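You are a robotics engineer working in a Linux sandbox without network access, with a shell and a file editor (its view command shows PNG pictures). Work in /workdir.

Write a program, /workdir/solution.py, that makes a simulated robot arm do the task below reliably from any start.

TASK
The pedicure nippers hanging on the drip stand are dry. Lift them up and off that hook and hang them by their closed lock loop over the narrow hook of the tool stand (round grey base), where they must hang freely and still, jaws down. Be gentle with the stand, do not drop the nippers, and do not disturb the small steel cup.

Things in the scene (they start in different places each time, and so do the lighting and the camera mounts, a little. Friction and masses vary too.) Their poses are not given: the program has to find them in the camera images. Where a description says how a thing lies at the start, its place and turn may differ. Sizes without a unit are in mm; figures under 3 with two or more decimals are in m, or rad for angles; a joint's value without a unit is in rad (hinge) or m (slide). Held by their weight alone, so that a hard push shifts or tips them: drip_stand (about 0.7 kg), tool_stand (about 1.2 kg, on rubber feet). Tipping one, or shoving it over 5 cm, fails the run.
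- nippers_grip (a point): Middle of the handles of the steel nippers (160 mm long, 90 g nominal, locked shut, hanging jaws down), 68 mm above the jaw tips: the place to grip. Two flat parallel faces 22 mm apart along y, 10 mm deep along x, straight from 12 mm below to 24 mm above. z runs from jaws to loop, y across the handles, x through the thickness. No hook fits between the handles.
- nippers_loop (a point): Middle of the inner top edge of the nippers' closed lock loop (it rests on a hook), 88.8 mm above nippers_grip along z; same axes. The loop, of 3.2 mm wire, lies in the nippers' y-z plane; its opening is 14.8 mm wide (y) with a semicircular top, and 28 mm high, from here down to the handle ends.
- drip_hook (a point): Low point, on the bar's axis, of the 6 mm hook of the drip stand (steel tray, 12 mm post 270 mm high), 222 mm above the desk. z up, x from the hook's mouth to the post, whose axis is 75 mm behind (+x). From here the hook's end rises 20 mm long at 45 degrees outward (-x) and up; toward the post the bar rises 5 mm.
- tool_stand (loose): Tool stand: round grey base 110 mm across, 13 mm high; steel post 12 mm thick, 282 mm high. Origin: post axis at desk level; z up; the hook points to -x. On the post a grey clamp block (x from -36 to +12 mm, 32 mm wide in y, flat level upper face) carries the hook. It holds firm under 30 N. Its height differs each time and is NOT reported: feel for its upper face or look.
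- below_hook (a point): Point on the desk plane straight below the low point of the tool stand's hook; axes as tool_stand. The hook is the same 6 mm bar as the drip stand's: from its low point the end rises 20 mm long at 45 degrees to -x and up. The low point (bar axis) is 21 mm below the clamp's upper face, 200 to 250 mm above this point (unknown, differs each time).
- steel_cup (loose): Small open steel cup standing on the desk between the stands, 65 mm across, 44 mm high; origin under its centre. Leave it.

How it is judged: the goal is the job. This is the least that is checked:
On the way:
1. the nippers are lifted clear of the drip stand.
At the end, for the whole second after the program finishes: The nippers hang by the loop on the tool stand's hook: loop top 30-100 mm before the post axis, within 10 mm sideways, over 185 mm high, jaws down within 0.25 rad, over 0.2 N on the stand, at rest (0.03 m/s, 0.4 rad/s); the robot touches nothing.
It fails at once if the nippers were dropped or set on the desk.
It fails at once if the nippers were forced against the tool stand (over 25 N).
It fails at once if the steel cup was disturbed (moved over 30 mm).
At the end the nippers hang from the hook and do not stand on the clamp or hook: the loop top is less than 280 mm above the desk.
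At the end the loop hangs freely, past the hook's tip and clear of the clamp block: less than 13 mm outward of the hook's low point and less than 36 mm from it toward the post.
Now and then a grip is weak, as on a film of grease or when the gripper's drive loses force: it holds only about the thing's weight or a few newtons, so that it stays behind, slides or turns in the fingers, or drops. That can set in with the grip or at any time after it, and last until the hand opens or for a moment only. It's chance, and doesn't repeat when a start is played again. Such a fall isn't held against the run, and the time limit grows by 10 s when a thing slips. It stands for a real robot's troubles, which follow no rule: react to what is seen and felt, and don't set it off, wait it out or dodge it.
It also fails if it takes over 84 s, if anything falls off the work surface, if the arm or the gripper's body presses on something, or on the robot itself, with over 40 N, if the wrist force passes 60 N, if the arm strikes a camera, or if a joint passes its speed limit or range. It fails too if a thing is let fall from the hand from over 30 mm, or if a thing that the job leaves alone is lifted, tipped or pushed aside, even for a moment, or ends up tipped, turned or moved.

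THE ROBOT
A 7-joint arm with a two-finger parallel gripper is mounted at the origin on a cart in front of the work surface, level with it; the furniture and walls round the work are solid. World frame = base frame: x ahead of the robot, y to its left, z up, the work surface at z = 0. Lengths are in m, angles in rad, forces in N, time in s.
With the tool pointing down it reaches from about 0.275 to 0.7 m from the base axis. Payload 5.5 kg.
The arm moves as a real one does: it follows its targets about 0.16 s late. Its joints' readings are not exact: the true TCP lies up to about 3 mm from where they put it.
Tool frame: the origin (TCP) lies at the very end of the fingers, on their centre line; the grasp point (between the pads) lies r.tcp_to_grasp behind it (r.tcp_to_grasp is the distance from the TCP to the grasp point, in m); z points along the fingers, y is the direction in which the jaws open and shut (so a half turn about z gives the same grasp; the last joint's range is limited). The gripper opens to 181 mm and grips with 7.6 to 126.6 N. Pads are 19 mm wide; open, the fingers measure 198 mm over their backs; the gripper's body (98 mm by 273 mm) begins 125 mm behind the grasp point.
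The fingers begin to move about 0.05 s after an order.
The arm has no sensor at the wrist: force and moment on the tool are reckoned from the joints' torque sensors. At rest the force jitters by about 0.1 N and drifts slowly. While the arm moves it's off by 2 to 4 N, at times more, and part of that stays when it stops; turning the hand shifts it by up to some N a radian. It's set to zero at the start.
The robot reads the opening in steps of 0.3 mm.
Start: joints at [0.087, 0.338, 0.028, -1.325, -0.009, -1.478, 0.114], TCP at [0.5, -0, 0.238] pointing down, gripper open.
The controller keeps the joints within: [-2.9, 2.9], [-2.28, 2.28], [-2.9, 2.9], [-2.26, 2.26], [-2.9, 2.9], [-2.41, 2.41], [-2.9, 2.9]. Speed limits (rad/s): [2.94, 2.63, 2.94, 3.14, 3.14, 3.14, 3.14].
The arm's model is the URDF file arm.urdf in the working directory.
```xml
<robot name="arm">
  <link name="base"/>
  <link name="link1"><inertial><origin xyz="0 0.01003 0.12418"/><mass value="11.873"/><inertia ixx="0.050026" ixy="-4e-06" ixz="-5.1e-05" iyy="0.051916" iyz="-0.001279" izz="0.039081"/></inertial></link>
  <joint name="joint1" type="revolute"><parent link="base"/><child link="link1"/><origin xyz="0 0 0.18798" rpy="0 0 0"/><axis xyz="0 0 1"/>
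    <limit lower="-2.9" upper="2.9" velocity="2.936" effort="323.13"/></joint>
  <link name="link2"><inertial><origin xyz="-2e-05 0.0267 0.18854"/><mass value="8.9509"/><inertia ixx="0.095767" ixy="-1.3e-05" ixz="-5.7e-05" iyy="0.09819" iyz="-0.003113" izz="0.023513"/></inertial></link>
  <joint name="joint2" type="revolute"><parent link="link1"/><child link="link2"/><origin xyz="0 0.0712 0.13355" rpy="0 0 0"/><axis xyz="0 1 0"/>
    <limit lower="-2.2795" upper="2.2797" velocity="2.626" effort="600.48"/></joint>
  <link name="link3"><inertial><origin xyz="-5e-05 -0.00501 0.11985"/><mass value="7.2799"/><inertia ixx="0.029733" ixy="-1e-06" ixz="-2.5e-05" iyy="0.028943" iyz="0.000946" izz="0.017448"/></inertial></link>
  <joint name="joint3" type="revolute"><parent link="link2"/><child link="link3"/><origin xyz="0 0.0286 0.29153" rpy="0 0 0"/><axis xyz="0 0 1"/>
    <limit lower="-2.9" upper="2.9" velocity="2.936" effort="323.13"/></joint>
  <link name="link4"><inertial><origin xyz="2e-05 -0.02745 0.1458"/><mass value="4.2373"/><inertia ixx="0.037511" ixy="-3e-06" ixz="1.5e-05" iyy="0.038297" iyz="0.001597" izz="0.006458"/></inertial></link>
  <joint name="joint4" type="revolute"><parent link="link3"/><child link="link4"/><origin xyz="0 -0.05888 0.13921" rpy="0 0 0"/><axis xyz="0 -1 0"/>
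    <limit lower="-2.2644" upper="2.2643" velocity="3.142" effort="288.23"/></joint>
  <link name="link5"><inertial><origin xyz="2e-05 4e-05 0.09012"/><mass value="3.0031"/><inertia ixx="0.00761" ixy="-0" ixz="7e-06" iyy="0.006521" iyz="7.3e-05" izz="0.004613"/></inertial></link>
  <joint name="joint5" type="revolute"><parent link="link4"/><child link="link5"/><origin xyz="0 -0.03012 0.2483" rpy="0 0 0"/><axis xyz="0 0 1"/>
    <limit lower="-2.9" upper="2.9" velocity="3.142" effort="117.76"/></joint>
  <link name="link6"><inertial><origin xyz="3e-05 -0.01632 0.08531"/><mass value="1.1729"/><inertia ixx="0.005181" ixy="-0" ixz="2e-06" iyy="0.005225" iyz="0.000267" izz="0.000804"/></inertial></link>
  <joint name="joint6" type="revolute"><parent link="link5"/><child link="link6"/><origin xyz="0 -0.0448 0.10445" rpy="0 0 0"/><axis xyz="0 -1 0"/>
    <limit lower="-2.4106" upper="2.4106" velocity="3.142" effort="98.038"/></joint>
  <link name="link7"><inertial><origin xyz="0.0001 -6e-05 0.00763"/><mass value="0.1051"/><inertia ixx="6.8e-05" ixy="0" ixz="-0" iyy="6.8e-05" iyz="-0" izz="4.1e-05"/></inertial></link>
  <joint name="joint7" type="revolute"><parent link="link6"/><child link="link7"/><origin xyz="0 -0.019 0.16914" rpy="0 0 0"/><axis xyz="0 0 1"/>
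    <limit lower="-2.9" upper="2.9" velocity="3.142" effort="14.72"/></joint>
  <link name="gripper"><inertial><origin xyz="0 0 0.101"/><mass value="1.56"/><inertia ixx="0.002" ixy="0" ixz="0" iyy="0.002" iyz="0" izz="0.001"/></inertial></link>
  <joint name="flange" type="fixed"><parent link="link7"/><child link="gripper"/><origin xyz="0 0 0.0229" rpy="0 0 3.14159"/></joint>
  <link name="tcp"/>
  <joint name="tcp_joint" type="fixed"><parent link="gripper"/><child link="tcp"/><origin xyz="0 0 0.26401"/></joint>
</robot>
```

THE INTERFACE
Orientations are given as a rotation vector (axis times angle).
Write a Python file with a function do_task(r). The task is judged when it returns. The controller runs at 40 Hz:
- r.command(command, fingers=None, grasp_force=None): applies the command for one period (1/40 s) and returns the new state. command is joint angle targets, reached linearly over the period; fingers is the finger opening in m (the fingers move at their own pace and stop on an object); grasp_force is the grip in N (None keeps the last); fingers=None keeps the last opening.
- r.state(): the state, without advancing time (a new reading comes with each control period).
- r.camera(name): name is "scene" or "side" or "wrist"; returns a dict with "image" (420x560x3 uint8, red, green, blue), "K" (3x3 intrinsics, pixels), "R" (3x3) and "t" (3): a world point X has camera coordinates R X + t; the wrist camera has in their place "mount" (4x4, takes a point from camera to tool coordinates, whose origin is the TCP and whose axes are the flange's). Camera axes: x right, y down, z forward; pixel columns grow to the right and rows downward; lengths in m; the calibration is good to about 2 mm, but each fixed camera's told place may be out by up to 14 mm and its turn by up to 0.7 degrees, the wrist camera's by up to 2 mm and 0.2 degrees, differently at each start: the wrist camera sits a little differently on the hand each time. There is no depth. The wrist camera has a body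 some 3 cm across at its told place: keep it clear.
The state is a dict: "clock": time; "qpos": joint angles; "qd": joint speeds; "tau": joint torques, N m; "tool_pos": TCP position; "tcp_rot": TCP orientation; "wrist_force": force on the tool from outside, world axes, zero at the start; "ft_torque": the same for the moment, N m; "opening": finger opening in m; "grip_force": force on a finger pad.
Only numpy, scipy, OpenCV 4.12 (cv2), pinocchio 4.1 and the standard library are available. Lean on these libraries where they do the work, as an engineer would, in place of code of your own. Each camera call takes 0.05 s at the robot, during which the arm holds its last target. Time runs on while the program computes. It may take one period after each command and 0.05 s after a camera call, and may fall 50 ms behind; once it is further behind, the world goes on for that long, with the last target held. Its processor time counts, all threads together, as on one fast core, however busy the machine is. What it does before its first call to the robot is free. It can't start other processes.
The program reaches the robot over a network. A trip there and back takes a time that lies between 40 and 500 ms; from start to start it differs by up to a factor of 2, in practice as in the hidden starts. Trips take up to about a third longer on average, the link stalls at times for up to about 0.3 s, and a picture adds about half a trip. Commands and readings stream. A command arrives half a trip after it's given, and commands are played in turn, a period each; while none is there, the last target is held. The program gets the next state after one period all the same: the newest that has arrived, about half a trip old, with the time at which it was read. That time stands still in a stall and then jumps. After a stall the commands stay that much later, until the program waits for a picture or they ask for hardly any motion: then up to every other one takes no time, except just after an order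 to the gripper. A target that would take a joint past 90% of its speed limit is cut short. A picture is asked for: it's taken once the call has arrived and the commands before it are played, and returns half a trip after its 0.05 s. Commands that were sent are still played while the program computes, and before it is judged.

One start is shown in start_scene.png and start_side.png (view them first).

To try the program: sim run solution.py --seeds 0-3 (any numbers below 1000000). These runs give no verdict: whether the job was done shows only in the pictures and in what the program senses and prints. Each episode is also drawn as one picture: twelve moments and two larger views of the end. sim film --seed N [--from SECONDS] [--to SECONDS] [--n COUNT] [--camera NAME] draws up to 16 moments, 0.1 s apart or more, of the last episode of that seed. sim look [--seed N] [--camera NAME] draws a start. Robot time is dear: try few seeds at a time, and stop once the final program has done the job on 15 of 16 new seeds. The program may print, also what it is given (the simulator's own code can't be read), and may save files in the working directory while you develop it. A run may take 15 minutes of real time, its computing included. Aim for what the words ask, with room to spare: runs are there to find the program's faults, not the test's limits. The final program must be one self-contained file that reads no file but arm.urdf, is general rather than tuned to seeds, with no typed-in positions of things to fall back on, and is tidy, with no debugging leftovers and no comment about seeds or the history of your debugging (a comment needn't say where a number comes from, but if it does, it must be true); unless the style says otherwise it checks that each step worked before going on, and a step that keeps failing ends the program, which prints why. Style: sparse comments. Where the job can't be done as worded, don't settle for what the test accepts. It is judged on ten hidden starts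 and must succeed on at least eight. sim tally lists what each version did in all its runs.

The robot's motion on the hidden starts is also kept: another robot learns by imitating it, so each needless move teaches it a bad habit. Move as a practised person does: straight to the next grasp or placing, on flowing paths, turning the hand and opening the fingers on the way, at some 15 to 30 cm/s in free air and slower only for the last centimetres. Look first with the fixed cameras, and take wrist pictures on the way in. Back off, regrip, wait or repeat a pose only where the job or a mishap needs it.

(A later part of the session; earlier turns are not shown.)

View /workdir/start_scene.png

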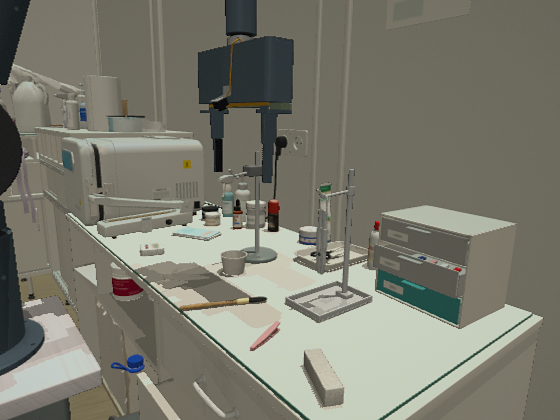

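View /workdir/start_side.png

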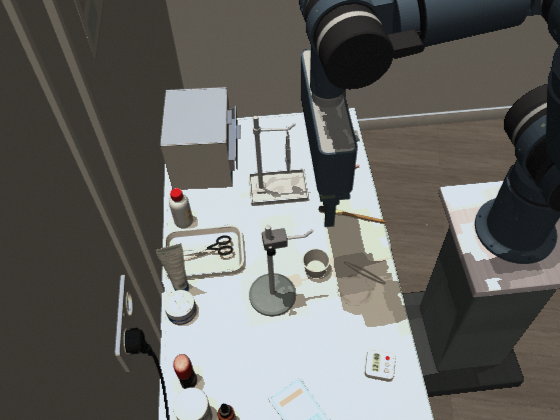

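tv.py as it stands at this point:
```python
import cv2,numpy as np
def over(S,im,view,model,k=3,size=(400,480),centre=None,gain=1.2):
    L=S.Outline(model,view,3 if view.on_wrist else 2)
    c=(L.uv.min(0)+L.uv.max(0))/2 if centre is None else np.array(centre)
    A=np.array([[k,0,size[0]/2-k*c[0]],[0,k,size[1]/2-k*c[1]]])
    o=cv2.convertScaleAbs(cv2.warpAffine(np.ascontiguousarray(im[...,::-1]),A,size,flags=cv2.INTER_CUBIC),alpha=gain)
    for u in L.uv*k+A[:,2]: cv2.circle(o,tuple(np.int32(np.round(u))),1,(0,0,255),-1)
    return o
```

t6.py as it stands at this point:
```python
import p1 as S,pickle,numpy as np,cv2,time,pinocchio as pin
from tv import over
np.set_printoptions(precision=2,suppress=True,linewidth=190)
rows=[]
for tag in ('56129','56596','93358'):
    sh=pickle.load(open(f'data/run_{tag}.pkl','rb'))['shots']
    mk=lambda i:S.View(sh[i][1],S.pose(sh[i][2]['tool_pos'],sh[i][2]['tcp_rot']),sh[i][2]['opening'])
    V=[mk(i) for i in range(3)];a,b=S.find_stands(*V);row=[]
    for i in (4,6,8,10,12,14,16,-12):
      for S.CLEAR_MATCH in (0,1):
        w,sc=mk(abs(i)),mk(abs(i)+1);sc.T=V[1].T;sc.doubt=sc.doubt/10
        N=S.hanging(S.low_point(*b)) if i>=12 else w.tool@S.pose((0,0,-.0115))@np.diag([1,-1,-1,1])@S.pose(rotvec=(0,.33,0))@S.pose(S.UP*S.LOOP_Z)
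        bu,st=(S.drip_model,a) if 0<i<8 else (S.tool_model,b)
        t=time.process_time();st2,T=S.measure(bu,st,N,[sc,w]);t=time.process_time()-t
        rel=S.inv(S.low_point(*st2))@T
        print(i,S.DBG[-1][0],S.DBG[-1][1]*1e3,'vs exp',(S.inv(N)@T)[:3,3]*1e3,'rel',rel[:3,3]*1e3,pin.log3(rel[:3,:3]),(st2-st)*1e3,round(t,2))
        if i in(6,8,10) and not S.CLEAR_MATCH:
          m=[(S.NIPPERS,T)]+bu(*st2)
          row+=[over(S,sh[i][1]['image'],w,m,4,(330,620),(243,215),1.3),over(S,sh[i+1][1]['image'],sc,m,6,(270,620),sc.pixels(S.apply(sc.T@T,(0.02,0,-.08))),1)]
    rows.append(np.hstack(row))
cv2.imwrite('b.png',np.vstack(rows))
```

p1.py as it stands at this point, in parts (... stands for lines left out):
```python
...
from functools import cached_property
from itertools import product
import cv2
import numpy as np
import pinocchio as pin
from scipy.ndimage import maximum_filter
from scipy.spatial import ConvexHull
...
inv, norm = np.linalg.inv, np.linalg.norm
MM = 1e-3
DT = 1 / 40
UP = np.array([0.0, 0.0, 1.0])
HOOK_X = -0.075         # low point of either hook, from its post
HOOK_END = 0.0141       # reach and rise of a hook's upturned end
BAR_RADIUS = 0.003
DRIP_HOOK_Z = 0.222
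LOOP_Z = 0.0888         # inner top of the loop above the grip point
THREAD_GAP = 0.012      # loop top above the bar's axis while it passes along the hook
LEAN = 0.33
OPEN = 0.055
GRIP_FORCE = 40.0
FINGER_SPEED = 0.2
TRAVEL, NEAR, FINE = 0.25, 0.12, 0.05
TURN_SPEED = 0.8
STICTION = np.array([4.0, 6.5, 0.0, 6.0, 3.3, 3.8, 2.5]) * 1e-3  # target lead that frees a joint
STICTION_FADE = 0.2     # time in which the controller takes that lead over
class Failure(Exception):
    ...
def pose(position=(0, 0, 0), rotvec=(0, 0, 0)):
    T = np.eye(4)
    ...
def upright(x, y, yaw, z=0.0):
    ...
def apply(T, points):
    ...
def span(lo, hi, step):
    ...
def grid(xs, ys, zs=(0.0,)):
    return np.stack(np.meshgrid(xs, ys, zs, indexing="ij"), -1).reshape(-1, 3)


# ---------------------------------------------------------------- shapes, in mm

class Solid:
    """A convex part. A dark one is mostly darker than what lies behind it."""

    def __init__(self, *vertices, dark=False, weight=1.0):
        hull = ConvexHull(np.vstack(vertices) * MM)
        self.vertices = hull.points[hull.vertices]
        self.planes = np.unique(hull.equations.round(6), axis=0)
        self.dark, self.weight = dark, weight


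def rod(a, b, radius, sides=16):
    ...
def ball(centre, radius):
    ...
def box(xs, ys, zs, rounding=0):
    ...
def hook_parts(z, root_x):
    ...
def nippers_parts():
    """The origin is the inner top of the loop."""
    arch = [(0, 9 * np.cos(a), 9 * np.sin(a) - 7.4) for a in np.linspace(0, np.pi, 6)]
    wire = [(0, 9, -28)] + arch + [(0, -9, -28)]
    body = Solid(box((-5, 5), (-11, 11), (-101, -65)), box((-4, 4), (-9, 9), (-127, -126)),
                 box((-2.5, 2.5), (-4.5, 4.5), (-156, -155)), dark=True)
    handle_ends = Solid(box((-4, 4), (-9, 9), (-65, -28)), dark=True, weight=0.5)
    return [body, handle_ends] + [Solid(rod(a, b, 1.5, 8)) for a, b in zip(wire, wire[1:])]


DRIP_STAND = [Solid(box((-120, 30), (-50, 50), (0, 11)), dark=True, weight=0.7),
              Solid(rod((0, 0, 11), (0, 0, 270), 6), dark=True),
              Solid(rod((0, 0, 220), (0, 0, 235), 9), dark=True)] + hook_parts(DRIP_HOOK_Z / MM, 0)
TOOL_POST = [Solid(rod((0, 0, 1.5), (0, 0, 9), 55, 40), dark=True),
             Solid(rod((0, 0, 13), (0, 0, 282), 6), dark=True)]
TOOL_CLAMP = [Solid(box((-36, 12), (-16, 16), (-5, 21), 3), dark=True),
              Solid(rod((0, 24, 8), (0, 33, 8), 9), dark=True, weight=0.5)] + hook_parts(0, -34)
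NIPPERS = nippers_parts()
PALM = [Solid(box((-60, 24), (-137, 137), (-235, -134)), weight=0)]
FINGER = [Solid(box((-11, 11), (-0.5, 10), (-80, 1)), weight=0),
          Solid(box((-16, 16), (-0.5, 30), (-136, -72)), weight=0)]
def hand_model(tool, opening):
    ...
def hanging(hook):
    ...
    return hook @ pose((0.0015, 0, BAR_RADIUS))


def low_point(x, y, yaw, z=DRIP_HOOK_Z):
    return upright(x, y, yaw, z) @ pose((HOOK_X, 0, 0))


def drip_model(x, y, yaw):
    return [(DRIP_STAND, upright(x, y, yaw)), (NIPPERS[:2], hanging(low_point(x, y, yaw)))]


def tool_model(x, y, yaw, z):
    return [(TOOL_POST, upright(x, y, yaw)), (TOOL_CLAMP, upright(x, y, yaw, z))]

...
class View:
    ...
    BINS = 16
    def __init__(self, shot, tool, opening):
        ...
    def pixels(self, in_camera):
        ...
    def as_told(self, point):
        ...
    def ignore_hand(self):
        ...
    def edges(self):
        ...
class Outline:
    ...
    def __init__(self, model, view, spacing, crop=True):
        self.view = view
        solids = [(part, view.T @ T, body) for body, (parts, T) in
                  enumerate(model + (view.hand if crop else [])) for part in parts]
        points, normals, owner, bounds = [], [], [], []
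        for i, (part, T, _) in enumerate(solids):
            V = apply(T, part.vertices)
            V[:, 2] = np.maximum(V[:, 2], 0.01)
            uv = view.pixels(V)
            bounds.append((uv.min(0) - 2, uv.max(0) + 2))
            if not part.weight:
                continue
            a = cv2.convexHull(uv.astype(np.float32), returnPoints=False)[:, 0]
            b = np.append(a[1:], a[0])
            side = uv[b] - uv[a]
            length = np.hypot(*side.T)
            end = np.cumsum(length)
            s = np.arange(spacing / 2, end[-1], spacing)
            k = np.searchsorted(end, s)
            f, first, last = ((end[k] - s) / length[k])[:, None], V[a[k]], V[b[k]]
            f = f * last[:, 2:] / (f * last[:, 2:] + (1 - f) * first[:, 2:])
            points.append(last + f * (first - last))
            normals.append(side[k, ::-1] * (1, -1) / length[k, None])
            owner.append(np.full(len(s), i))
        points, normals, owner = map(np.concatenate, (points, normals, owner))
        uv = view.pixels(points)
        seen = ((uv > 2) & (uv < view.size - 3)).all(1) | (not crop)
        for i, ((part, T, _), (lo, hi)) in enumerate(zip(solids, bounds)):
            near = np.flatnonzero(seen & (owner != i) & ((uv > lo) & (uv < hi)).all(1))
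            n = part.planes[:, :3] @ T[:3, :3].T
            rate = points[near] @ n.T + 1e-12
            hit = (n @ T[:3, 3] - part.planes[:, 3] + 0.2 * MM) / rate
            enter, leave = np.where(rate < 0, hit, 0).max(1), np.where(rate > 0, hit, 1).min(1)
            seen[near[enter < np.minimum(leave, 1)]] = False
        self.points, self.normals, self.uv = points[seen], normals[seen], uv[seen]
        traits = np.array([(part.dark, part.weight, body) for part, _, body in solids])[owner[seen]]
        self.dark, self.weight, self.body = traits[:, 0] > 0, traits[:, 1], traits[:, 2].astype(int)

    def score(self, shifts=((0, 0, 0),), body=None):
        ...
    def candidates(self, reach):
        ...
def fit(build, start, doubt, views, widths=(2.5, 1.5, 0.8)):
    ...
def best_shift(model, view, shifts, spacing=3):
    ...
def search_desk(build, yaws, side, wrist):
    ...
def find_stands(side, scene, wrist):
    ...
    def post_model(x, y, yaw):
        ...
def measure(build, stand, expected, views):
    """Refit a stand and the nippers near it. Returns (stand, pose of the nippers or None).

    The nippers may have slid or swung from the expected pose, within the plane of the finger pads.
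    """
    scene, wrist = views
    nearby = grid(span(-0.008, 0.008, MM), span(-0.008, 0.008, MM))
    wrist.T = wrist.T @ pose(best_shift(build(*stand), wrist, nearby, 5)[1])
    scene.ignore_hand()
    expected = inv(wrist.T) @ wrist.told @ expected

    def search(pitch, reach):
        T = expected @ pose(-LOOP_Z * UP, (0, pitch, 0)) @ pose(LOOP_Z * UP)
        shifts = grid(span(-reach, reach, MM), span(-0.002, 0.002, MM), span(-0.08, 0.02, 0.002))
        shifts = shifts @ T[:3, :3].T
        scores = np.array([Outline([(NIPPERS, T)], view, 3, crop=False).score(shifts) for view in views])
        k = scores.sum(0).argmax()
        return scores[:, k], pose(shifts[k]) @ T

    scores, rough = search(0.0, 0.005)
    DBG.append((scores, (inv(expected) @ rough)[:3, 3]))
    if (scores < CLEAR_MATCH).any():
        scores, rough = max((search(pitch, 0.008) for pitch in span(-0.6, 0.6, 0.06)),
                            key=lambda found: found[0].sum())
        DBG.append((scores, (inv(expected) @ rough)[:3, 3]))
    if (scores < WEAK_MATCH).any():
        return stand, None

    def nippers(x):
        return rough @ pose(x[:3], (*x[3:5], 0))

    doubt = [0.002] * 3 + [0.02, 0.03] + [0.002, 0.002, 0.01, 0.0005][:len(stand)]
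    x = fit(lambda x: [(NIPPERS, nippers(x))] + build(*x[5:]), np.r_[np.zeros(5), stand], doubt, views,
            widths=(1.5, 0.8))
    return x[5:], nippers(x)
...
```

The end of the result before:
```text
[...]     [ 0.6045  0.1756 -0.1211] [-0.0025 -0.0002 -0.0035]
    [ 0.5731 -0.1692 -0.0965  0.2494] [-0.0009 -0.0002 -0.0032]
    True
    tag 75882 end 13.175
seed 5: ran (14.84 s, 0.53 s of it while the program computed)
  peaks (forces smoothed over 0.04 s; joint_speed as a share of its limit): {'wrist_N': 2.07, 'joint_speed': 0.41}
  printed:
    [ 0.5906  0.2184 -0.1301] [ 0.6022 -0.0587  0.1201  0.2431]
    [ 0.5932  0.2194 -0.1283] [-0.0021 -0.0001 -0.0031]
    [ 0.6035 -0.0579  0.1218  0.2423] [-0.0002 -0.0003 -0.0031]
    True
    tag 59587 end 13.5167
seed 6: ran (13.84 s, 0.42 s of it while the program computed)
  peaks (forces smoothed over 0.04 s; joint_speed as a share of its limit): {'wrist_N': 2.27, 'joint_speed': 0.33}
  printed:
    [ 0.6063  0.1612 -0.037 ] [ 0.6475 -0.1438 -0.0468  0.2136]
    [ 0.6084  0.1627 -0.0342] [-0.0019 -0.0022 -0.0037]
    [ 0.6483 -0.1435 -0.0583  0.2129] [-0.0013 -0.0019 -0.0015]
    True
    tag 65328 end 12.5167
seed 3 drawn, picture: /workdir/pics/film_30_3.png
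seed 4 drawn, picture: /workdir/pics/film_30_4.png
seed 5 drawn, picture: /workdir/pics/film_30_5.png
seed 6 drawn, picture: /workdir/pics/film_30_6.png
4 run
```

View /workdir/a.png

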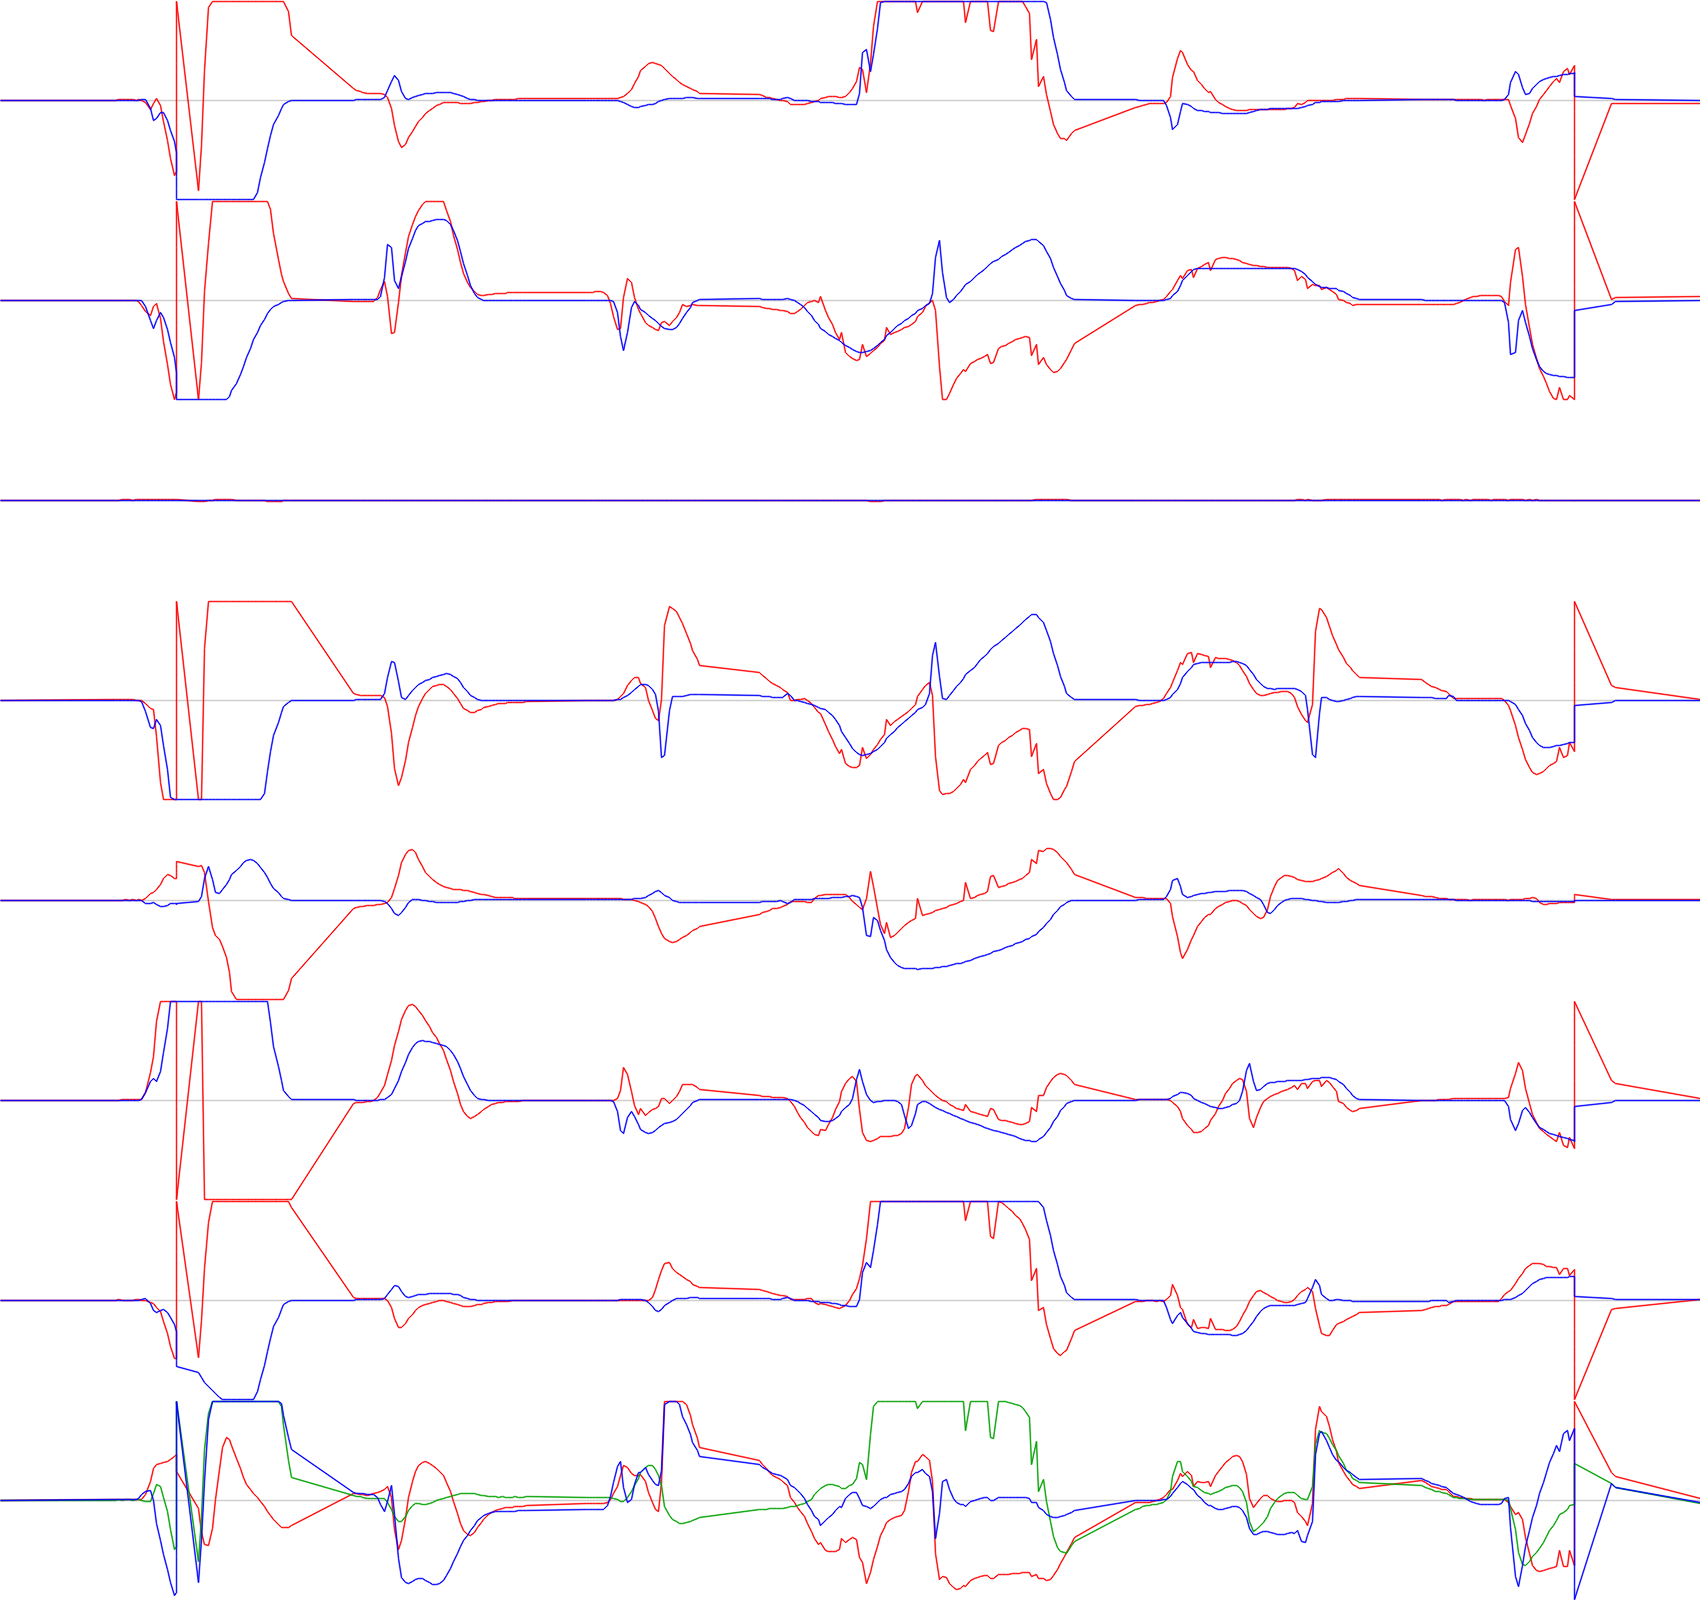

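```bash
cd /workdir; cat > t7.py <<'E'
import pickle,numpy as np,pinocchio as pin
np.set_printoptions(precision=1,suppress=True,linewidth=190)
for tag in ('56129','56596','93358','72078','75882','59587','65328','65270'):
    L=pickle.load(open(f'data/run_{tag}.pkl','rb'));W=[s for n,c,s in L['shots'] if n=='wrist']
    for a,b in ((2,3),(4,5)):
      ss=[s for s in L['st'] if W[a]['clock']<s['clock']<W[b]['clock']+.3]
      P=np.array([s['tool_pos']+pin.exp3(s['tcp_rot'])@[.029,0,-.095] for s in ss]);y=pin.exp3(ss[-1]['tcp_rot'])[:,1]
      print(tag,a,((P-P[-1 if a==4 else 0])@y*1e3)[::4])
E
python3 t7.py
python3 - <<'E'
s=open('p1.py').read()
a=s.index("    body = Solid(box((-5, 5)");b=s.index("DRIP_STAND =")
s=s[:a]+'''    return [Solid(box((-4, 4), (-9, 9), (-65, -28)), dark=True, weight=0.5),
            Solid(box((-5, 5), (-11, 11), (-101, -65)), box((-4, 4), (-9, 9), (-127, -126)),
                  box((-2.5, 2.5), (-4.5, 4.5), (-156, -155)), dark=True, end_weight=4)
            ] + [Solid(rod(a, b, 1.5, 8)) for a, b in zip(wire, wire[1:])]


'''+s[b:]
s=s.replace('''lies behind it."""''','''lies behind it.

    end_weight stresses its lowest edge, for parts whose sides say little about their height.
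    """''').replace("weight=1.0):\n        hull","weight=1.0, end_weight=1.0):\n        hull").replace("self.dark, self.weight = dark, weight","self.dark, self.weight, self.end_weight = dark, weight, end_weight")
s=s.replace("points, normals, owner, bounds = [], [], [], []","points, normals, owner, weight, bounds = [], [], [], [], []")
s=s.replace('''len(s), i))
        points, normals, owner = map(np.concatenate, (points, normals, owner))''','''len(s), i))
            at_end = (points[-1] - T[:3, 3]) @ T[:3, 2] < part.vertices[:, 2].min() + 4 * MM
            weight.append(part.weight * np.where(at_end & (not view.on_wrist), part.end_weight, 1))
        points, normals, owner, weight = map(np.concatenate, (points, normals, owner, weight))''')
a=s.index("        traits =");b=s.index("    def score")
s=s[:a]+'''        self.weight = weight[seen]
        self.dark = np.array([part.dark for part, _, _ in solids])[owner[seen]]
        self.body = np.array([body for _, _, body in solids])[owner[seen]]

'''+s[b:]
s=s.replace("    scene, wrist = views\n","    side, scene, wrist = views\n").replace("    scene.ignore_hand()\n","    side.ignore_hand()\n    scene.ignore_hand()\n")
s=s.replace("Outline([(NIPPERS, T)], view, 3, crop=False).score(shifts) for view in views])","Outline([(NIPPERS, T)], view, 3 if view.on_wrist else 1.5, crop=False)\n                           .score(shifts) for view in views])\n        if not pitch: PROF.append(scores.reshape(3,-1,51))")
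s+="PROF=[]\n"
s=s.replace('''def drip_model(x, y, yaw):
    return [(DRIP_STAND, upright(x, y, yaw)), (NIPPERS''','''def bare_drip_model(x, y, yaw):
    return [(DRIP_STAND, upright(x, y, yaw))]


def drip_model(x, y, yaw):
    return bare_drip_model(x, y, yaw) + [(NIPPERS''')
open('p1.py','w').write(s)
E
cat > t6.py <<'E'
import p1 as S,pickle,numpy as np,cv2,time,pinocchio as pin
from tv import over
np.set_printoptions(precision=2,suppress=True,linewidth=190)
rows=[]
for tag in ('72078','75882','59587','65328','65270'):
    sh=pickle.load(open(f'data/run_{tag}.pkl','rb'))['shots']
    mk=lambda k:[S.View(sh[i][1],S.pose(sh[3*k+2][2]['tool_pos'],sh[3*k+2][2]['tcp_rot']),sh[i][2]['opening']) for i in range(3*k,3*k+3)]
    V=mk(0);a,b=S.find_stands(*V);row=[]
    for i in (1,2,3,4,5,6,7,-6):
        U=mk(abs(i));w=U[2]
        for u,v in zip(U[:2],V):u.T=v.T;u.doubt=u.doubt/10
        N=S.hanging(S.low_point(*b)) if i>=6 else S.hanging(S.low_point(*a)) if i==1 else w.tool@S.pose((0,0,-.0115))@np.diag([1,-1,-1,1])@S.pose(rotvec=(0,.33,0))@S.pose(S.UP*S.LOOP_Z)
        bu,st=(S.bare_drip_model,a) if 0<i<4 else (S.tool_model,b)
        t=time.process_time();st2,T=S.measure(bu,st,N,U);t=time.process_time()-t
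        rel=S.inv(S.low_point(*st2))@T;P=S.PROF[-1];p=P.sum(0).max(0);k=p.argmax();far=abs(np.arange(51)-k)>3
        print(i,S.DBG[-1][0],S.DBG[-1][1]*1e3,P.max(1).argmax(1)*2-80,'margin %.2f'%(p[k]-p[far].max()),'vs exp',(S.inv(N)@T)[:3,3]*1e3,'rel',rel[:3,3]*1e3,pin.log3(rel[:3,:3]),round(t,2))
        if i in(4,5):
          m=[(S.NIPPERS,T)]+bu(*st2)
          row+=[over(S,sh[3*i+2][1]['image'],w,m,4,(400,380),(243,225),1.3)]+[over(S,sh[3*i+j][1]['image'],U[j],m,4.5,(270,380),U[j].pixels(S.apply(U[j].T@T,(0.02,0,-.08))),1) for j in (0,1)]
    rows.append(np.hstack(row));print()
cv2.imwrite('b.png',np.vstack(rows))
E
OMP_NUM_THREADS=1 python3 t6.py
```

View /workdir/b.png

```text
56129 2 [ 0.  -0.  -0.1 -0.7  0.5  2.   1.6  0.1 -0.6 -1. ]
56129 4 [-4.  -3.4 -2.9 -2.4 -1.2 -0.1 -0.2 -0.4 -0.4 -0.7 -1.  -0.7 -0.6 -0.5 -0.1  0.3  0.6  0.   0. ]
56596 2 [ 0.   0.   0.1  0.5  0.4 -0.9 -1.7 -0.7  0.1  0.8]
56596 4 [ 1.4  0.8  0.5 -0.3 -1.8 -1.4 -0.6  0.   0.6  1.3  0.9  0.6  0.3  0.1 -1.1 -1.7 -1.7 -0.1]
93358 2 [ 0.  -0.  -0.1 -0.8  0.6  1.7  1.5  0.5 -0.2 -0.3]
93358 4 [-3.8 -3.3 -3.  -2.7 -2.3 -1.9 -1.5 -1.1 -0.8 -0.5 -0.5 -0.5 -0.4 -0.4 -0.4 -0.4 -0.4 -0. ]
72078 2 [ 0.  -0.  -0.2 -0.2 -0.5 -0.   0.  -0.4 -0.3 -0.1 -0.1  0.2]
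72078 4 [ 0.5  0.9  1.1  1.3  1.   0.9  0.3 -0.1 -0.5 -0.2 -0.2 -0.2 -0.5 -0.1  0.3  0.2  0.  -0.   0.   0. ]
75882 2 [ 0.   0.  -0.1 -0.4 -0.8 -0.2 -0.3 -0.8 -0.9 -0.7 -0.7 -0.1]
75882 4 [-0.2  0.1  0.2  0.2 -0.   0.1 -0.  -0.1 -0.2 -0.2 -0.2 -0.2 -0.2 -0.1 -0.  -0.1 -0.   0.   0.   0. ]
59587 2 [ 0.  -0.  -0.1 -0.4 -0.8 -0.2 -0.3 -0.7 -0.7 -0.5 -0.5 -0.3]
59587 4 [-0.5 -0.3 -0.3 -0.1 -0.3 -0.7 -0.4 -0.3 -0.3 -0.3 -0.3 -0.3 -0.2 -0.3 -0.3 -0.  -0.1  0.   0.  -0. ]
65328 2 [ 0.  -0.  -0.2 -0.1 -0.5 -0.1 -0.5 -1.  -0.8 -0.4 -0.4 -0. ]
65328 4 [-0.9 -0.6 -0.5 -0.4 -0.3 -0.2 -0.2 -0.2 -0.3 -0.2 -0.1 -0.1 -0.2 -0.1  0.  -0.  -0.  -0.  -0.   0. ]
65270 2 [ 0.   0.   0.   0.  -0.1  0.2  0.7  0.8  0.7  0.4  0.4  0.4]
65270 4 [ 2.6  2.4  2.3  2.1  1.8  1.4  1.2  0.8  0.7  0.5  0.4  0.3  0.4  0.1 -0.5 -0.3 -0.1 -0.   0.   0. ]
1 [0.43 0.43 0.49] [1. 2. 0.] [-6  2 12] margin 0.03 vs exp [0.8  0.4  0.79] rel [ 1.71 -0.03  3.79] [-0.   -0.   -0.01] 0.06
2 [0.18 0.4  0.43] [-1. -1.  0.] [-8 -2 12] margin 0.01 vs exp [ 0.59 -3.3   0.92] rel [ 1.28 -0.47  3.6 ] [ 0.02 -0.01  0.  ] 0.05
3 [0.2  0.34 0.42] [-1.  2.  0.] [-20   2  -2] margin 0.01 vs exp [ 0.93 -0.67  0.78] rel [-7.55  2.09 20.1 ] [ 0.01 -0.01 -0.  ] 0.05
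4 [0.34 0.34 0.42] [-1.  2.  4.] [  0   4 -10] margin 0.10 vs exp [-0.01  0.76  3.53] rel [-40.81   2.64  34.24] [-0.01  0.   -0.01] 0.05
5 [0.3  0.35 0.4 ] [-1.  1.  4.] [-14   4 -36] margin 0.11 vs exp [ 0.93 -1.58  2.99] rel [1.42 1.2  7.34] [-0.01  0.   -0.  ] 0.05
6 [0.58 0.42 0.49] [-3.  2.  2.] [2 2 2] margin 0.19 vs exp [ 0.58 -1.01 -0.03] rel [ 1.31 -0.98  3.03] [ 0. -0.  0.] 0.05
7 [0.59 0.42 0.47] [-3.  2.  2.] [2 2 2] margin 0.17 vs exp [ 0.65 -0.52 -0.07] rel [ 1.29 -0.96  2.98] [ 0. -0.  0.] 0.05
-6 [0.22 0.17 0.16] [-2.  1. 18.] [ 18  16 -80] margin 0.03 vs exp [-0.69 -1.83 18.3 ] rel [-51.99  -0.13  58.6 ] [ 0.   -0.01  0.01] 0.05

1 [0.49 0.28 0.52] [-2.  0.  2.] [0 0 4] margin 0.08 vs exp [ 0.55 -0.12  0.95] rel [ 1.28 -0.55  3.95] [ 0.01 -0.   -0.  ] 0.05
2 [0.28 0.33 0.4 ] [-1.  0.  2.] [-8  2 18] margin 0.08 vs exp [ 0.11 -0.74  1.78] rel [ 0.3  -0.84  4.45] [ 0.01 -0.    0.  ] 0.04
3 [0.31 0.33 0.44] [0. 1. 2.] [ -2   2 -50] margin 0.14 vs exp [-0.37  0.16  1.46] rel [-7.59  0.59 21.45] [ 0.01 -0.01 -0.  ] 0.04
4 [0.43 0.34 0.47] [-1.  2.  6.] [ 6  6 16] margin 0.11 vs exp [0.18 2.9  3.93] rel [-40.15   3.28  34.34] [-0.02  0.01  0.  ] 0.05
5 [0.34 0.33 0.41] [-3. -2.  6.] [  4 -12  14] margin 0.00 vs exp [-2.28 -3.55  2.89] rel [-1.45 -2.85  8.75] [ 0.03 -0.02 -0.  ] 0.05
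6 [0.57 0.39 0.55] [-2.  0.  2.] [ 2 -4  0] margin 0.06 vs exp [ 0.8   0.19 -0.82] rel [ 2.07 -0.55  2.77] [-0.    0.    0.01] 0.05
7 [0.57 0.39 0.54] [-2.  0.  2.] [ 2 -4  0] margin 0.05 vs exp [ 0.81  0.2  -0.63] rel [ 2.03 -0.52  2.98] [-0.01  0.    0.01] 0.05
-6 [0.23 0.18 0.11] [-4.  2. 16.] [-44 -40  20] margin 0.05 vs exp [-3.04  1.91 16.21] rel [-53.56   1.01  56.87] [-0.02 -0.    0.01] 0.05

1 [0.51 0.33 0.52] [-1.  1.  2.] [ -2   2 -26] margin 0.09 vs exp [ 0.68 -0.21  0.65] rel [ 1.81 -0.33  3.65] [-0.01 -0.    0.  ] 0.05
2 [0.31 0.31 0.47] [-1.  2.  2.] [-62   2   2] margin 0.06 vs exp [0.39 0.47 0.34] rel [1.59 1.31 2.99] [-0.01  0.   -0.  ] 0.05
3 [0.33 0.3  0.48] [-1. -1.  4.] [  4   0 -64] margin 0.07 vs exp [ 0.51 -1.88  1.7 ] rel [-6.43 -0.38 21.43] [ 0.  0. -0.] 0.05
4 [0.33 0.33 0.55] [-1.  2.  2.] [ -4   4 -46] margin 0.11 vs exp [-0.93  1.42  3.07] rel [-42.05   1.58  33.21] [-0.01  0.    0.  ] 0.05
5 [0.36 0.36 0.51] [-1.  1.  4.] [2 4 2] margin 0.10 vs exp [-0.19  0.1   2.63] rel [1.97 0.19 7.36] [-0. -0.  0.] 0.05
6 [0.58 0.41 0.56] [-1.  1.  2.] [2 0 4] margin 0.18 vs exp [ 0.11  0.32 -0.39] rel [ 1.1  -0.01  2.91] [0. 0. 0.] 0.05
7 [0.58 0.44 0.58] [-1.  0.  2.] [0 0 0] margin 0.24 vs exp [ 0.06  0.14 -0.16] rel [ 0.97 -0.04  3.13] [-0. -0.  0.] 0.05
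-6 [0.2  0.2  0.21] [ 3.  1. 14.] [12 18 14] margin 0.10 vs exp [ 2.9   1.38 13.77] rel [-46.63   1.24  54.38] [0.01 0.02 0.  ] 0.05

1 [0.46 0.34 0.55] [-1. -1.  4.] [ 8  2 -8] margin 0.06 vs exp [1.4  0.28 2.18] rel [ 2.73 -0.52  5.18] [ 0. -0.  0.] 0.05
2 [0.32 0.34 0.45] [-1. -1.  4.] [  4   6 -50] margin 0.04 vs exp [0.86 0.11 2.61] rel [ 1.81 -0.82  5.29] [ 0.01  0.   -0.  ] 0.05
3 [0.32 0.27 0.45] [-1. -1.  4.] [  2   2 -66] margin 0.05 vs exp [-0.65 -0.11  2.14] rel [-7.99 -0.59 21.8 ] [ 0.01 -0.01  0.  ] 0.05
4 [0.42 0.31 0.49] [-1.  1.  4.] [  4 -22 -64] margin 0.10 vs exp [0.28 3.38 3.06] rel [-40.23   2.62  33.47] [-0.01  0.01  0.01] 0.05
5 [0.35 0.27 0.46] [-2. -1.  2.] [  2   4 -44] margin 0.10 vs exp [-0.1   0.24  3.03] rel [ 0.36 -0.69  7.63] [ 0.01  0.   -0.01] 0.05
6 [0.51 0.32 0.52] [-2. -2.  2.] [  0  -2 -12] margin 0.09 vs exp [ 0.04 -0.08 -0.19] rel [ 1.61 -0.79  3.28] [-0.    0.    0.02] 0.05
7 [0.53 0.31 0.53] [-2. -1. -2.] [  0  -2 -16] margin 0.11 vs exp [-0.02  0.01 -0.77] rel [ 1.43 -0.88  2.71] [-0.   -0.    0.01] 0.05
-6 [0.25 0.17 0.09] [ 0. -1. 20.] [ 16 -28 -80] margin 0.02 vs exp [-0.04  0.36 18.21] rel [-50.56  -1.51  59.06] [ 0.01 -0.    0.  ] 0.05

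1 [0.53 0.5  0.54] [-3.  2.  0.] [-8  2  6] margin 0.15 vs exp [-0.57 -0.7  -0.51] rel [ 0.05 -0.92  2.49] [ 0.   -0.02  0.  ] 0.05
2 [0.23 0.42 0.41] [1. 2. 2.] [-26   2 -24] margin 0.06 vs exp [ 2.49 -1.84  0.67] rel [2.11 1.53 3.18] [ 0.01 -0.01  0.  ] 0.05
3 [0.3  0.39 0.45] [0. 0. 4.] [-2  2 18] margin 0.09 vs exp [ 2.21 -4.03  1.37] rel [-6.8  -0.99 21.11] [ 0.01 -0.   -0.  ] 0.05
4 [0.35 0.28 0.47] [ 0. -0.  6.] [  2  -2 -36] margin 0.04 vs exp [ 1.92 -3.41  3.58] rel [-39.01  -2.77  33.66] [ 0.01  0.   -0.02] 0.06
5 [0.31 0.3  0.38] [0. 0. 0.] [ -6  16 -30] margin 0.01 vs exp [ 1.48 -4.08  2.  ] rel [2.68 0.04 6.1 ] [ 0.01 -0.01  0.01] 0.05
6 [0.52 0.4  0.55] [-1.  2.  2.] [-2  4  4] margin 0.16 vs exp [ 1.79 -0.92  1.1 ] rel [ 2.81 -0.08  4.06] [ 0.   -0.   -0.02] 0.05
7 [0.53 0.37 0.57] [0. 2. 2.] [-6  4 -2] margin 0.10 vs exp [ 2.03 -0.88  0.33] rel [ 3.05 -0.24  3.17] [-0.01 -0.   -0.01] 0.05
-6 [0.19 0.2  0.24] [ -3.   1. -48.] [-10  18 -66] margin 0.02 vs exp [ -1.81  -2.97 -45.32] rel [-52.56   0.33  -5.44] [ 0.02 -0.02  0.01] 0.05
```

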